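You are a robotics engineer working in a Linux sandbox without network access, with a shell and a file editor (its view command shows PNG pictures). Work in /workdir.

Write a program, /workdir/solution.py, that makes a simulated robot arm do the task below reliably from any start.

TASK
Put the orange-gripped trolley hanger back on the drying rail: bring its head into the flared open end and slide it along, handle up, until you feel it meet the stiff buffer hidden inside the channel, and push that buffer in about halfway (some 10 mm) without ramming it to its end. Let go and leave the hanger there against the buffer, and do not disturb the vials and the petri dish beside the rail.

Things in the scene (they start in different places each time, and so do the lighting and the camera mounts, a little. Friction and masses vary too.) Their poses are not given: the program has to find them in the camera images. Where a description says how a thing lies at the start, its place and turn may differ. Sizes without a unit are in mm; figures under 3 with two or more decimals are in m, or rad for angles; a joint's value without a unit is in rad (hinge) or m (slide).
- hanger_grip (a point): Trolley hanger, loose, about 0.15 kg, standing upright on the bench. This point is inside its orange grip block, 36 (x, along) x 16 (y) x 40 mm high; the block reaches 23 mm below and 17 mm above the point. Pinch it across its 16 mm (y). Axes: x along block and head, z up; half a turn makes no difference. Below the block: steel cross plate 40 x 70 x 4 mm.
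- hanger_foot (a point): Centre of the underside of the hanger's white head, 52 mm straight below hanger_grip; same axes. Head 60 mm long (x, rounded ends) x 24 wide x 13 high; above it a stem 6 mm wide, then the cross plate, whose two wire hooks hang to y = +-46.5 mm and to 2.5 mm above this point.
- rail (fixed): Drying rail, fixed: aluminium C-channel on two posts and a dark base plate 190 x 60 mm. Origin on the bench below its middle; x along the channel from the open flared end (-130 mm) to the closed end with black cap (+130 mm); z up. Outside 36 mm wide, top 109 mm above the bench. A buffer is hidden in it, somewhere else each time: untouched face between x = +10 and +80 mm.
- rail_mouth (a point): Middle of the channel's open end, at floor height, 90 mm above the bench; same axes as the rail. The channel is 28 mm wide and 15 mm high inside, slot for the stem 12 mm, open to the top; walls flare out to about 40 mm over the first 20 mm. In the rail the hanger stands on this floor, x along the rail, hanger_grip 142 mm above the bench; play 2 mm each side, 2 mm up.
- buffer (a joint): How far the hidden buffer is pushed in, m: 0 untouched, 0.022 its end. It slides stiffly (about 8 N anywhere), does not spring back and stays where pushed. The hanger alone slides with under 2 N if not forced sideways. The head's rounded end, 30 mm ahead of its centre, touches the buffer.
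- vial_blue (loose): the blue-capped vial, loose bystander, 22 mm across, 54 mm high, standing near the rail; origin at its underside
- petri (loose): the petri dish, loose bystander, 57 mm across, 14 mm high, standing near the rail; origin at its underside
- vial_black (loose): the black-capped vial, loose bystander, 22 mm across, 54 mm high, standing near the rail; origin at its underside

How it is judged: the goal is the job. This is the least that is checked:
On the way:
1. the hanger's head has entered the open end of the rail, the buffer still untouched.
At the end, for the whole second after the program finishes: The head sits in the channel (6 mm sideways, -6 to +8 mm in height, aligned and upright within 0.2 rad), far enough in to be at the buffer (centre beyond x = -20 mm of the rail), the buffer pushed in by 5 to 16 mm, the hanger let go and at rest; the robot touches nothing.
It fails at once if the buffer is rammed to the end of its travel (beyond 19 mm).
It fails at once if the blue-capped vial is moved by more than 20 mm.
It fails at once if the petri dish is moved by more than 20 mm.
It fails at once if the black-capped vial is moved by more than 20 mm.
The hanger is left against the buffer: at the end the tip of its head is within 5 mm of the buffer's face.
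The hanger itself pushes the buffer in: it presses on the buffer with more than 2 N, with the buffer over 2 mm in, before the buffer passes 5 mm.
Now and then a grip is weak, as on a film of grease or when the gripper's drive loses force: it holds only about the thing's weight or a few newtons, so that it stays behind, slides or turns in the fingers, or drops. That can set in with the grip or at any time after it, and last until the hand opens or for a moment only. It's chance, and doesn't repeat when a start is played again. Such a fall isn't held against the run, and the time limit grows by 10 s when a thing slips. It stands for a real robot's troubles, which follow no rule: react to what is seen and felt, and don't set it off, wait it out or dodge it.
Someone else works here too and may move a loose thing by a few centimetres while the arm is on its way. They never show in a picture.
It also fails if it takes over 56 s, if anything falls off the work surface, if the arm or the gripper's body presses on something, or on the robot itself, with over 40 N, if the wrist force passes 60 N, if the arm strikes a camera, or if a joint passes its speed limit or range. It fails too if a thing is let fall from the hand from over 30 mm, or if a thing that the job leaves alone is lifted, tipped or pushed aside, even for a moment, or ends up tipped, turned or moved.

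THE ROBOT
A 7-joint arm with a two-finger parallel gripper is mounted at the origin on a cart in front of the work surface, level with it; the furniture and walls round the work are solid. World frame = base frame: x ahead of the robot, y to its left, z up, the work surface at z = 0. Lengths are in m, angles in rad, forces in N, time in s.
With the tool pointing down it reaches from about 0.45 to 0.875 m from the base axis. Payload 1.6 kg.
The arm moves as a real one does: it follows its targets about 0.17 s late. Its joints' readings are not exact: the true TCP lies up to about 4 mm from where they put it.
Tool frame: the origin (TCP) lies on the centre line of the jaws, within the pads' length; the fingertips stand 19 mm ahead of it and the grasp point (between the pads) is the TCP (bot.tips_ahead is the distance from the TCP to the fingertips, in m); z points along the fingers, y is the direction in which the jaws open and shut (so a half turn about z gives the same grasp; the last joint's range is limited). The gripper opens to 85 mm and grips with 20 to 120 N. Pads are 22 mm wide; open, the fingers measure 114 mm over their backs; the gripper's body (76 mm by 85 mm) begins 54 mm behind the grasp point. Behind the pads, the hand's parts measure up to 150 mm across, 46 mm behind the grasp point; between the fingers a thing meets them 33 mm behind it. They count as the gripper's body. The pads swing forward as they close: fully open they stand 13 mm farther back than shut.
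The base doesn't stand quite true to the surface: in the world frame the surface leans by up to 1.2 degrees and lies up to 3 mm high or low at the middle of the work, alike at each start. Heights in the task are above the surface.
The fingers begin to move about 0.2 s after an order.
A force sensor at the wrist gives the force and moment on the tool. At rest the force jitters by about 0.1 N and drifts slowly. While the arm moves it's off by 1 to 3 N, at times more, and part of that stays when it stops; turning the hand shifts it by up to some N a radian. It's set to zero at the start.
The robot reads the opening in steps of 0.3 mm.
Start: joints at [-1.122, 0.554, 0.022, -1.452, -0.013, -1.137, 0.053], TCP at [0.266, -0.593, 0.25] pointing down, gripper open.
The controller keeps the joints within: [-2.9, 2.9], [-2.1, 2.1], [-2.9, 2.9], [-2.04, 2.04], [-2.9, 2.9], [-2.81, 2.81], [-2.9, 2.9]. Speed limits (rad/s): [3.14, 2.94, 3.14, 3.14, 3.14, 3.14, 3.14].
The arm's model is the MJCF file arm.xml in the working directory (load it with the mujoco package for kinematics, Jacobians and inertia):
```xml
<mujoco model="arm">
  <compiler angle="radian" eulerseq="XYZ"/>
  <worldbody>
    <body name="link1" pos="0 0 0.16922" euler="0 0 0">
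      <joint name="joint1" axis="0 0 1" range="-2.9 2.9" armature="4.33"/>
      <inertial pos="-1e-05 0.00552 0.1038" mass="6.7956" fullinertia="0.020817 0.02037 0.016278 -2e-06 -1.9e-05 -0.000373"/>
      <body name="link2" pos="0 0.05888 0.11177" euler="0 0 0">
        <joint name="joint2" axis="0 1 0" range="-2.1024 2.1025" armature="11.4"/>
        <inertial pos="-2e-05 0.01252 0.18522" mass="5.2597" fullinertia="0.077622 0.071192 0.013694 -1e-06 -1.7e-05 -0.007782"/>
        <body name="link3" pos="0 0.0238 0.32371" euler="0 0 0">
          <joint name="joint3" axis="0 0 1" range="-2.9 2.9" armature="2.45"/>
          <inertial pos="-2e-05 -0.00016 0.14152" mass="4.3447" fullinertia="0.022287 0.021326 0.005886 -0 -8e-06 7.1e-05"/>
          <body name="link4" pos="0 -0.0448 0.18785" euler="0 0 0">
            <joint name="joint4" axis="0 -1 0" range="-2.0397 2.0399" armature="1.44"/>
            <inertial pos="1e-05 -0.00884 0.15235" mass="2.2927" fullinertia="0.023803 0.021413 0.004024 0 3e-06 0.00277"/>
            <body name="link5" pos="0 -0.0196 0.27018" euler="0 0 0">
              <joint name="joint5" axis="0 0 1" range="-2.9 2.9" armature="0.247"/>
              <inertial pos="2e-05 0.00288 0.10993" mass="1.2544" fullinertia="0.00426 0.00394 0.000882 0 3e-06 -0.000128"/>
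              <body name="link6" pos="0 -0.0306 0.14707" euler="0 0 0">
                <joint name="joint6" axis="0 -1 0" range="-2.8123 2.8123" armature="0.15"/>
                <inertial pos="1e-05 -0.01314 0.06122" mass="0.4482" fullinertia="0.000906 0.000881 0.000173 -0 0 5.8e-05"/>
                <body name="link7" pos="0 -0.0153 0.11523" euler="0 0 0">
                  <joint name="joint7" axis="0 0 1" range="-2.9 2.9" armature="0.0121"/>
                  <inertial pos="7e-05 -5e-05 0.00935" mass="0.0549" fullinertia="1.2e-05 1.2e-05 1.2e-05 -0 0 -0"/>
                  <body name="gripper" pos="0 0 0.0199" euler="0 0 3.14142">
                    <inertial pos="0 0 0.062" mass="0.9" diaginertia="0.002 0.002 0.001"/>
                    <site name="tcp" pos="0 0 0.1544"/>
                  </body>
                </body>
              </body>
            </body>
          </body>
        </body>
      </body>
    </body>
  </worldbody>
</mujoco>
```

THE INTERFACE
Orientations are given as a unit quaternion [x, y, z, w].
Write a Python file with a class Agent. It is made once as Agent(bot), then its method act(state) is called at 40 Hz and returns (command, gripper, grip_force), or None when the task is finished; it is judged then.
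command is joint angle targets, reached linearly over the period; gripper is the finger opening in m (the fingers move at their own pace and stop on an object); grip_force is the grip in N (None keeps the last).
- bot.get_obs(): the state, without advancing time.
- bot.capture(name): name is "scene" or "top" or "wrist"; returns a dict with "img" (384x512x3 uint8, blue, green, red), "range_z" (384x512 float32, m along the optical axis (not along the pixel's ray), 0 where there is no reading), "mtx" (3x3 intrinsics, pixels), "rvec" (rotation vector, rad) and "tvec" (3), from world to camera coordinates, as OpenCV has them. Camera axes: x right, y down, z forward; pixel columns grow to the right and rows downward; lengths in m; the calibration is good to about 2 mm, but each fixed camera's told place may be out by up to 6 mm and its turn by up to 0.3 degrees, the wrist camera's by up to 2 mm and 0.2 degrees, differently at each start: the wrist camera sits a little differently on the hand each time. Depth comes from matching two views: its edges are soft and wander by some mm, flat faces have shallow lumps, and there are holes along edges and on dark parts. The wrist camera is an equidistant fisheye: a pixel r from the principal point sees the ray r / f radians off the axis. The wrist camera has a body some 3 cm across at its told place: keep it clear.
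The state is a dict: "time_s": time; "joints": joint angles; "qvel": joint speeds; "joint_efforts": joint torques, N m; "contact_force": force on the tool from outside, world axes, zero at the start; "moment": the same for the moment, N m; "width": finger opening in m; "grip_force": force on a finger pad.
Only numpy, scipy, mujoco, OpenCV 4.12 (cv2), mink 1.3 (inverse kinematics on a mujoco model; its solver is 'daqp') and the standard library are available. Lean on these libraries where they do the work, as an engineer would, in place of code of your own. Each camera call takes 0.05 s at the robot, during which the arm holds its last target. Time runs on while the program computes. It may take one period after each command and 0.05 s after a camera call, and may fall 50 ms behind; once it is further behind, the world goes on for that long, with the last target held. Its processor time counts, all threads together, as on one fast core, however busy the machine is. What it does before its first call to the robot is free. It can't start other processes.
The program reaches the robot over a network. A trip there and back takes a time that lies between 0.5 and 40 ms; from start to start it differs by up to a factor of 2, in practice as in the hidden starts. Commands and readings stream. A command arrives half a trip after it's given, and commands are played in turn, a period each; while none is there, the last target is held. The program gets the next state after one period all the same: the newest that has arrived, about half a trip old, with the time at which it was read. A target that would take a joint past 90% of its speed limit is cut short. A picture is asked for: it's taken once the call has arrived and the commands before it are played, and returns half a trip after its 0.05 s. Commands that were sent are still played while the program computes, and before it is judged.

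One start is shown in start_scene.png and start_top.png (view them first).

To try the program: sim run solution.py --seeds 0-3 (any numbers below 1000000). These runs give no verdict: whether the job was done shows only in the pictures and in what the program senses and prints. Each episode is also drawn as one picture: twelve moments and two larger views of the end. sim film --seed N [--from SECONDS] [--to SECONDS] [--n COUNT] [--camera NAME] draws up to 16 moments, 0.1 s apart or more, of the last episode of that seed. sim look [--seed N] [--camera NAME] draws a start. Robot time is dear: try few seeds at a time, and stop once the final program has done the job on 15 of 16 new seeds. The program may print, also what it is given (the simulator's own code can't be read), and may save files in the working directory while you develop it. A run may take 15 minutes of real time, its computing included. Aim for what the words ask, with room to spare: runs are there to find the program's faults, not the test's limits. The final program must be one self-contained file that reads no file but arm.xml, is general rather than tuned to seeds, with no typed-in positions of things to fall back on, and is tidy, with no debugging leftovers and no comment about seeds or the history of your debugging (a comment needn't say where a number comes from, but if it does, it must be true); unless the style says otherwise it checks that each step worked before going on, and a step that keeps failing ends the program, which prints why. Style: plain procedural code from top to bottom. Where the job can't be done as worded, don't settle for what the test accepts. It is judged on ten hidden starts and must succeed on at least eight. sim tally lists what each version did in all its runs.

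View /workdir/start_scene.png

View /workdir/start_top.png

```bash
cd /workdir; ls -la; sim --help; sim run --help; sim look --help; sim film --help; nproc; python -V
```

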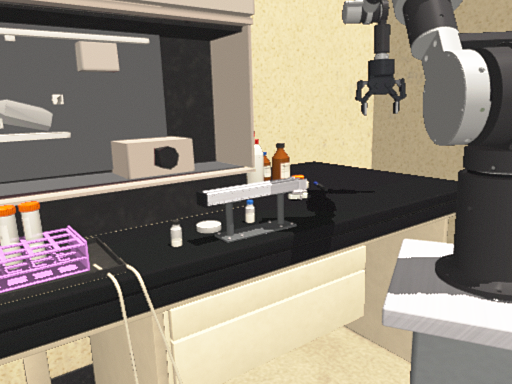

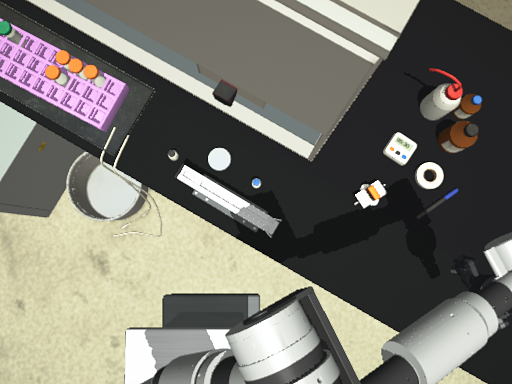

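```text
total 576
drwxr-xr-x  3 agent agent   4096 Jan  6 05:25 .
drwxr-xr-x 23 root  root    4096 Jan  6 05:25 ..
-rw-r--r--  1 agent agent   2410 Jan  1  1970 arm.xml
drwxr-xr-x  2 agent agent   4096 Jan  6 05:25 pics
-rw-r--r--  1 agent agent 300697 Jan  1  1970 start_scene.png
-rw-r--r--  1 agent agent 266532 Jan  1  1970 start_top.png
usage: sim [-h] {run,look,film,tally} ...

positional arguments:
  {run,look,film,tally}

options:
  -h, --help            show this help message and exit
usage: sim run [-h] [--seeds SEEDS] [--film] program

positional arguments:
  program

options:
  -h, --help     show this help message and exit
  --seeds SEEDS
  --film
usage: sim look [-h] [--seed SEED] [--camera CAMERA]

options:
  -h, --help       show this help message and exit
  --seed SEED
  --camera CAMERA
usage: sim film [-h] [--seed SEED] [--from START] [--to STOP] [--n N]
                [--camera CAMERA]

options:
  -h, --help       show this help message and exit
  --seed SEED
  --from START
  --to STOP
  --n N
  --camera CAMERA
4
Python 3.13.15
```

```bash
cd /workdir; for s in 1 2 3 4 5 6; do sim look --seed $s --camera top; done; sim look --seed 1 --camera wrist; sim look --seed 1; ls pics; sim tally
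```

```text
picture: /workdir/pics/look_1.png
picture: /workdir/pics/look_2.png
picture: /workdir/pics/look_3.png
picture: /workdir/pics/look_4.png
picture: /workdir/pics/look_5.png
picture: /workdir/pics/look_6.png
picture: /workdir/pics/look_7.png
picture: /workdir/pics/look_8.png
look_1.png
look_2.png
look_3.png
look_4.png
look_5.png
look_6.png
look_7.png
look_8.png
no runs yet
```

```bash
cd /workdir; python -c "
import cv2,numpy as np
im=[cv2.imread(f'pics/look_{i}.png') for i in range(1,9)]
print([i.shape for i in im])
im=[cv2.resize(i,(512,384)) for i in im]+[np.zeros((384,512,3),np.uint8)]
cv2.imwrite('m.png',np.vstack([np.hstack(im[i:i+3]) for i in (0,3,6)]))"
```

View /workdir/m.png

```text
[(384, 512, 3), (384, 512, 3), (384, 512, 3), (384, 512, 3), (384, 512, 3), (384, 512, 3), (384, 512, 3), (384, 512, 3)]
```

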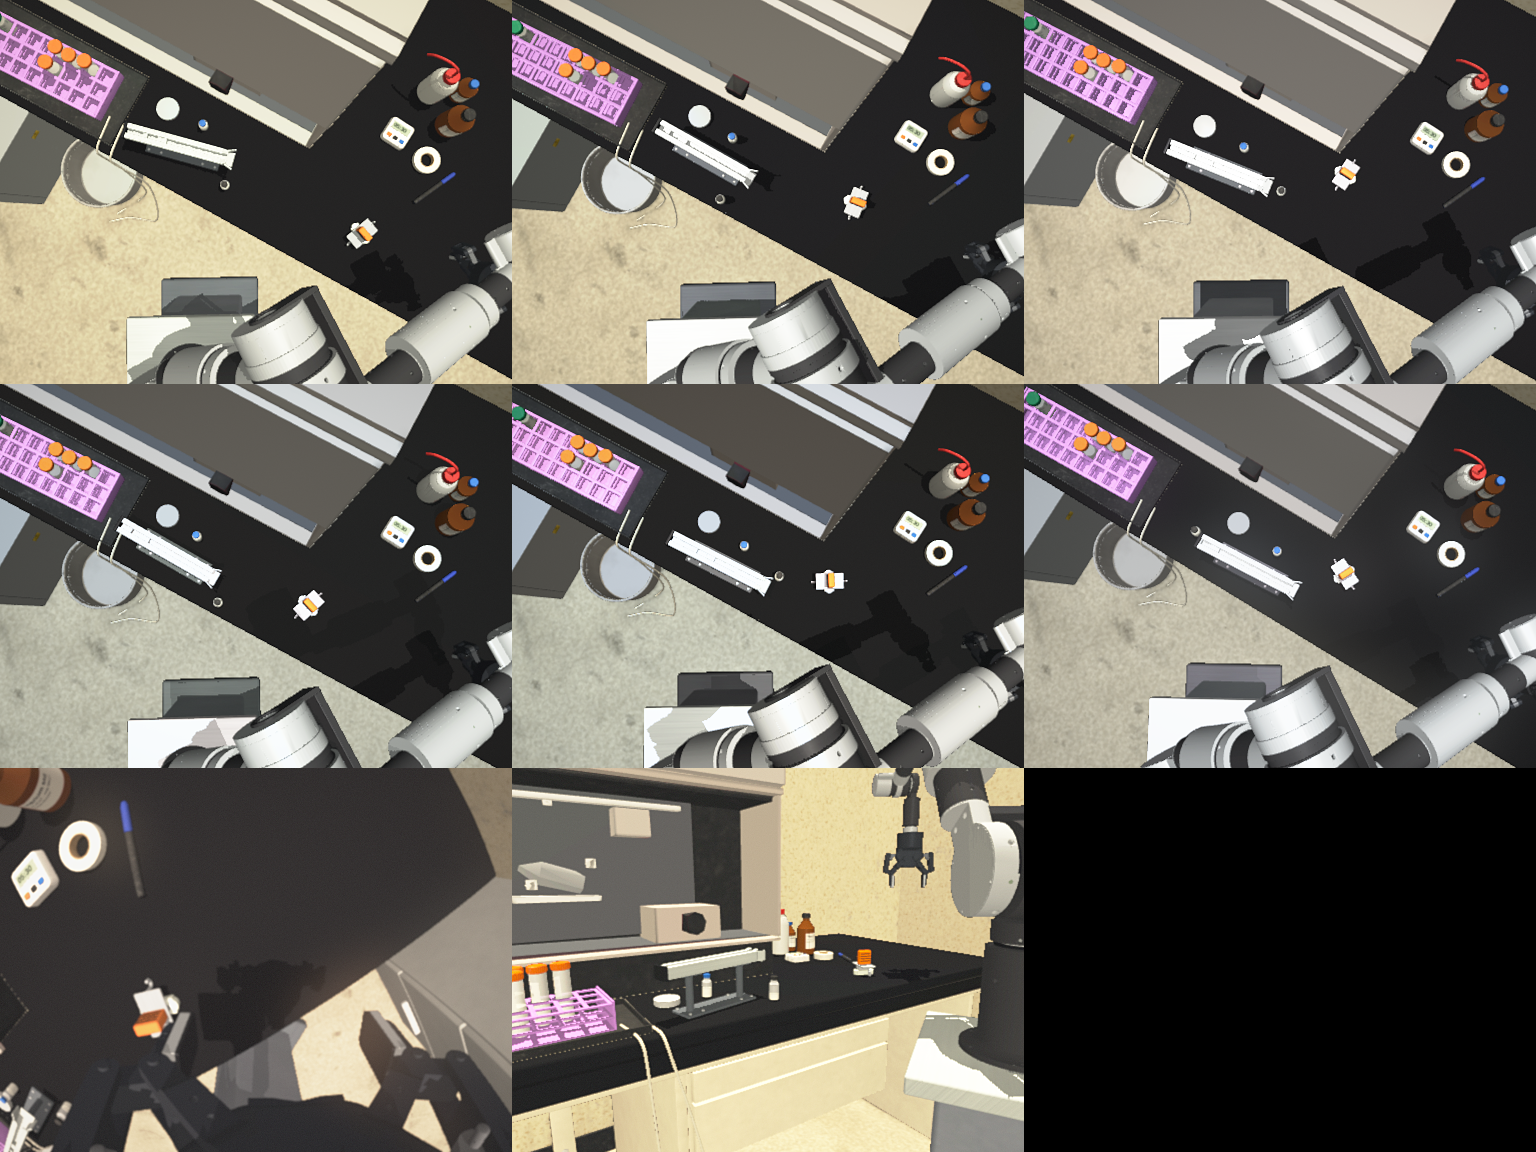

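```bash
cd /workdir; mkdir -p d; cat > cap.py <<'E'
import pickle,time,os,numpy as np
class Agent:
    def __init__(s,bot):
        s.bot=bot
    def act(s,st):
        d={n:s.bot.capture(n) for n in('top','scene','wrist')}
        d['st']=st
        k=len([f for f in os.listdir('d') if f.startswith('c')])
        pickle.dump(d,open(f'd/c{k}.pk','wb'))
        print(k,st,s.bot.tips_ahead,[a for a in dir(s.bot) if a[0]!='_'])
        for n in('top','scene','wrist'): print(n,{k:v for k,v in d[n].items() if k not in('img','range_z')})
        return None
E
sim run cap.py --seeds 1-3; ls d pics
```

```text
seed 1: ran (1.56 s)
  peaks (forces smoothed over 0.04 s; joint_speed as a share of its limit): {'wrist_N': 0.02, 'joint_speed': 0.0}
  printed:
    0 {'time_s': 0.0, 'joints': array([-1.12177395,  0.55438227,  0.0224705 , -1.45252841, -0.01291928,
           -1.13656461,  0.05279866]), 'qvel': array([-0.00088159, -0.00016605,  0.00083214,  0.00088018,  0.0006415 ,
            0.00038565,  0.00031549]), 'joint_efforts': array([-7.97655617e-01, -4.13683383e+01, -1.88300994e+00,  1.25975542e+01,
           -5.49304089e-01, -2.99938364e-02,  5.59020348e-03]), 'contact_force': array([0., 0., 0.]), 'moment': array([ 0.00564283, -0.01291053,  0.00381971]), 'grip_force': 0.0, 'width': 0.085514} 0.019 ['IKError', 'capture', 'get_obs', 'tips_ahead']
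    top {'mtx': array([[550.34388121,   0.        , 252.7663496 ],
           [  0.        , 550.34388121, 181.8084053 ],
           [  0.        ,   0.        ,   1.        ]]), 'rvec': array([ 2.16449224, -2.2065583 ,  0.08422449]), 'tvec': array([-0.14571237,  0.48049545,  1.35631947])}
    scene {'mtx': array([[401.25196917,   0.        , 255.24480654],
           [  0.        , 401.25196917, 193.31692447],
           [  0.        ,   0.        ,   1.        ]]), 'rvec': array([ 0.49742434, -2.168713  ,  1.75654258]), 'tvec': array([0.40120526, 0.13631482, 0.63755998])}
    wrist {'mtx': array([[297.31863964,   0.        , 253.31360246],
           [  0.        , 297.31863964, 189.53015032],
           [  0.        ,   0.        ,   1.        ]]), 'rvec': array([-0.63502357,  2.97358038,  0.46949026]), 'tvec': array([0.01517476, 0.57654245, 0.58033861])}
seed 2: ran (1.53 s)
  peaks (forces smoothed over 0.04 s; joint_speed as a share of its limit): {'wrist_N': 0.02, 'joint_speed': 0.0}
  printed:
    1 {'time_s': 0.0, 'joints': array([-1.12177049,  0.55438236,  0.02247215, -1.4525261 , -0.01292207,
           -1.13656255,  0.05280038]), 'qvel': array([ 5.58971487e-04,  2.23062100e-04,  3.63620535e-04, -6.74472157e-04,
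            5.21112998e-04, -1.11960822e-04,  1.40333929e-05]), 'joint_efforts': array([-7.98589219e-01, -4.13739601e+01, -1.89216381e+00,  1.25901967e+01,
           -5.53081978e-01, -3.19304811e-02, -9.38750145e-04]), 'contact_force': array([0., 0., 0.]), 'moment': array([ 0.00142113,  0.00741411, -0.004038  ]), 'grip_force': 0.0, 'width': 0.085514} 0.019 ['IKError', 'capture', 'get_obs', 'tips_ahead']
    top {'mtx': array([[550.34388121,   0.        , 252.7663496 ],
           [  0.        , 550.34388121, 181.8084053 ],
           [  0.        ,   0.        ,   1.        ]]), 'rvec': array([ 2.13707197, -2.20143152,  0.09613952]), 'tvec': array([-0.13469195,  0.49995061,  1.37689826])}
    scene {'mtx': array([[401.25196917,   0.        , 255.24480654],
           [  0.        , 401.25196917, 193.31692447],
           [  0.        ,   0.        ,   1.        ]]), 'rvec': array([ 0.49328053, -2.18371853,  1.76270289]), 'tvec': array([0.36461561, 0.14233616, 0.63755837])}
    wrist {'mtx': array([[297.31863964,   0.        , 253.31360246],
           [  0.        , 297.31863964, 189.53015032],
           [  0.        ,   0.        ,   1.        ]]), 'rvec': array([-0.63502425,  2.97358054,  0.4694903 ]), 'tvec': array([0.01516987, 0.57654343, 0.58033975])}
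seed 3: ran (1.53 s)
  peaks (forces smoothed over 0.04 s; joint_speed as a share of its limit): {'wrist_N': 0.02, 'joint_speed': 0.0}
  printed:
    2 {'time_s': 0.0, 'joints': array([-1.12177298,  0.5543819 ,  0.02246959, -1.45252639, -0.01291582,
           -1.13656596,  0.05280119]), 'qvel': array([ 4.99115549e-05,  4.15536603e-04, -4.13277479e-04, -4.47406426e-04,
            4.86302447e-05, -9.47996202e-04, -1.13144931e-04]), 'joint_efforts': array([-7.92371034e-01, -4.13713446e+01, -1.88896617e+00,  1.25846032e+01,
           -5.53241209e-01, -2.83755414e-02,  6.86845820e-03]), 'contact_force': array([0., 0., 0.]), 'moment': array([-0.00375555, -0.00522089, -0.00798365]), 'grip_force': 0.0, 'width': 0.085514} 0.019 ['IKError', 'capture', 'get_obs', 'tips_ahead']
    top {'mtx': array([[550.34388121,   0.        , 252.7663496 ],
           [  0.        , 550.34388121, 181.8084053 ],
           [  0.        ,   0.        ,   1.        ]]), 'rvec': array([ 2.16352344, -2.19111747,  0.08256766]), 'tvec': array([-0.14409292,  0.49311598,  1.37758443])}
    scene {'mtx': array([[401.25196917,   0.        , 255.24480654],
           [  0.        , 401.25196917, 193.31692447],
           [  0.        ,   0.        ,   1.        ]]), 'rvec': array([ 0.5148737 , -2.17052378,  1.78595295]), 'tvec': array([0.37659527, 0.16191394, 0.64165547])}
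    wrist {'mtx': array([[297.31863964,   0.        , 253.31360246],
           [  0.        , 297.31863964, 189.53015032],
           [  0.        ,   0.        ,   1.        ]]), 'rvec': array([-0.63502404,  2.97358026,  0.4694905 ]), 'tvec': array([0.01517551, 0.57654217, 0.58033851])}
3 run
d:
c0.pk
c1.pk
c2.pk

pics:
look_1.png
look_2.png
look_3.png
look_4.png
look_5.png
look_6.png
look_7.png
look_8.png
```

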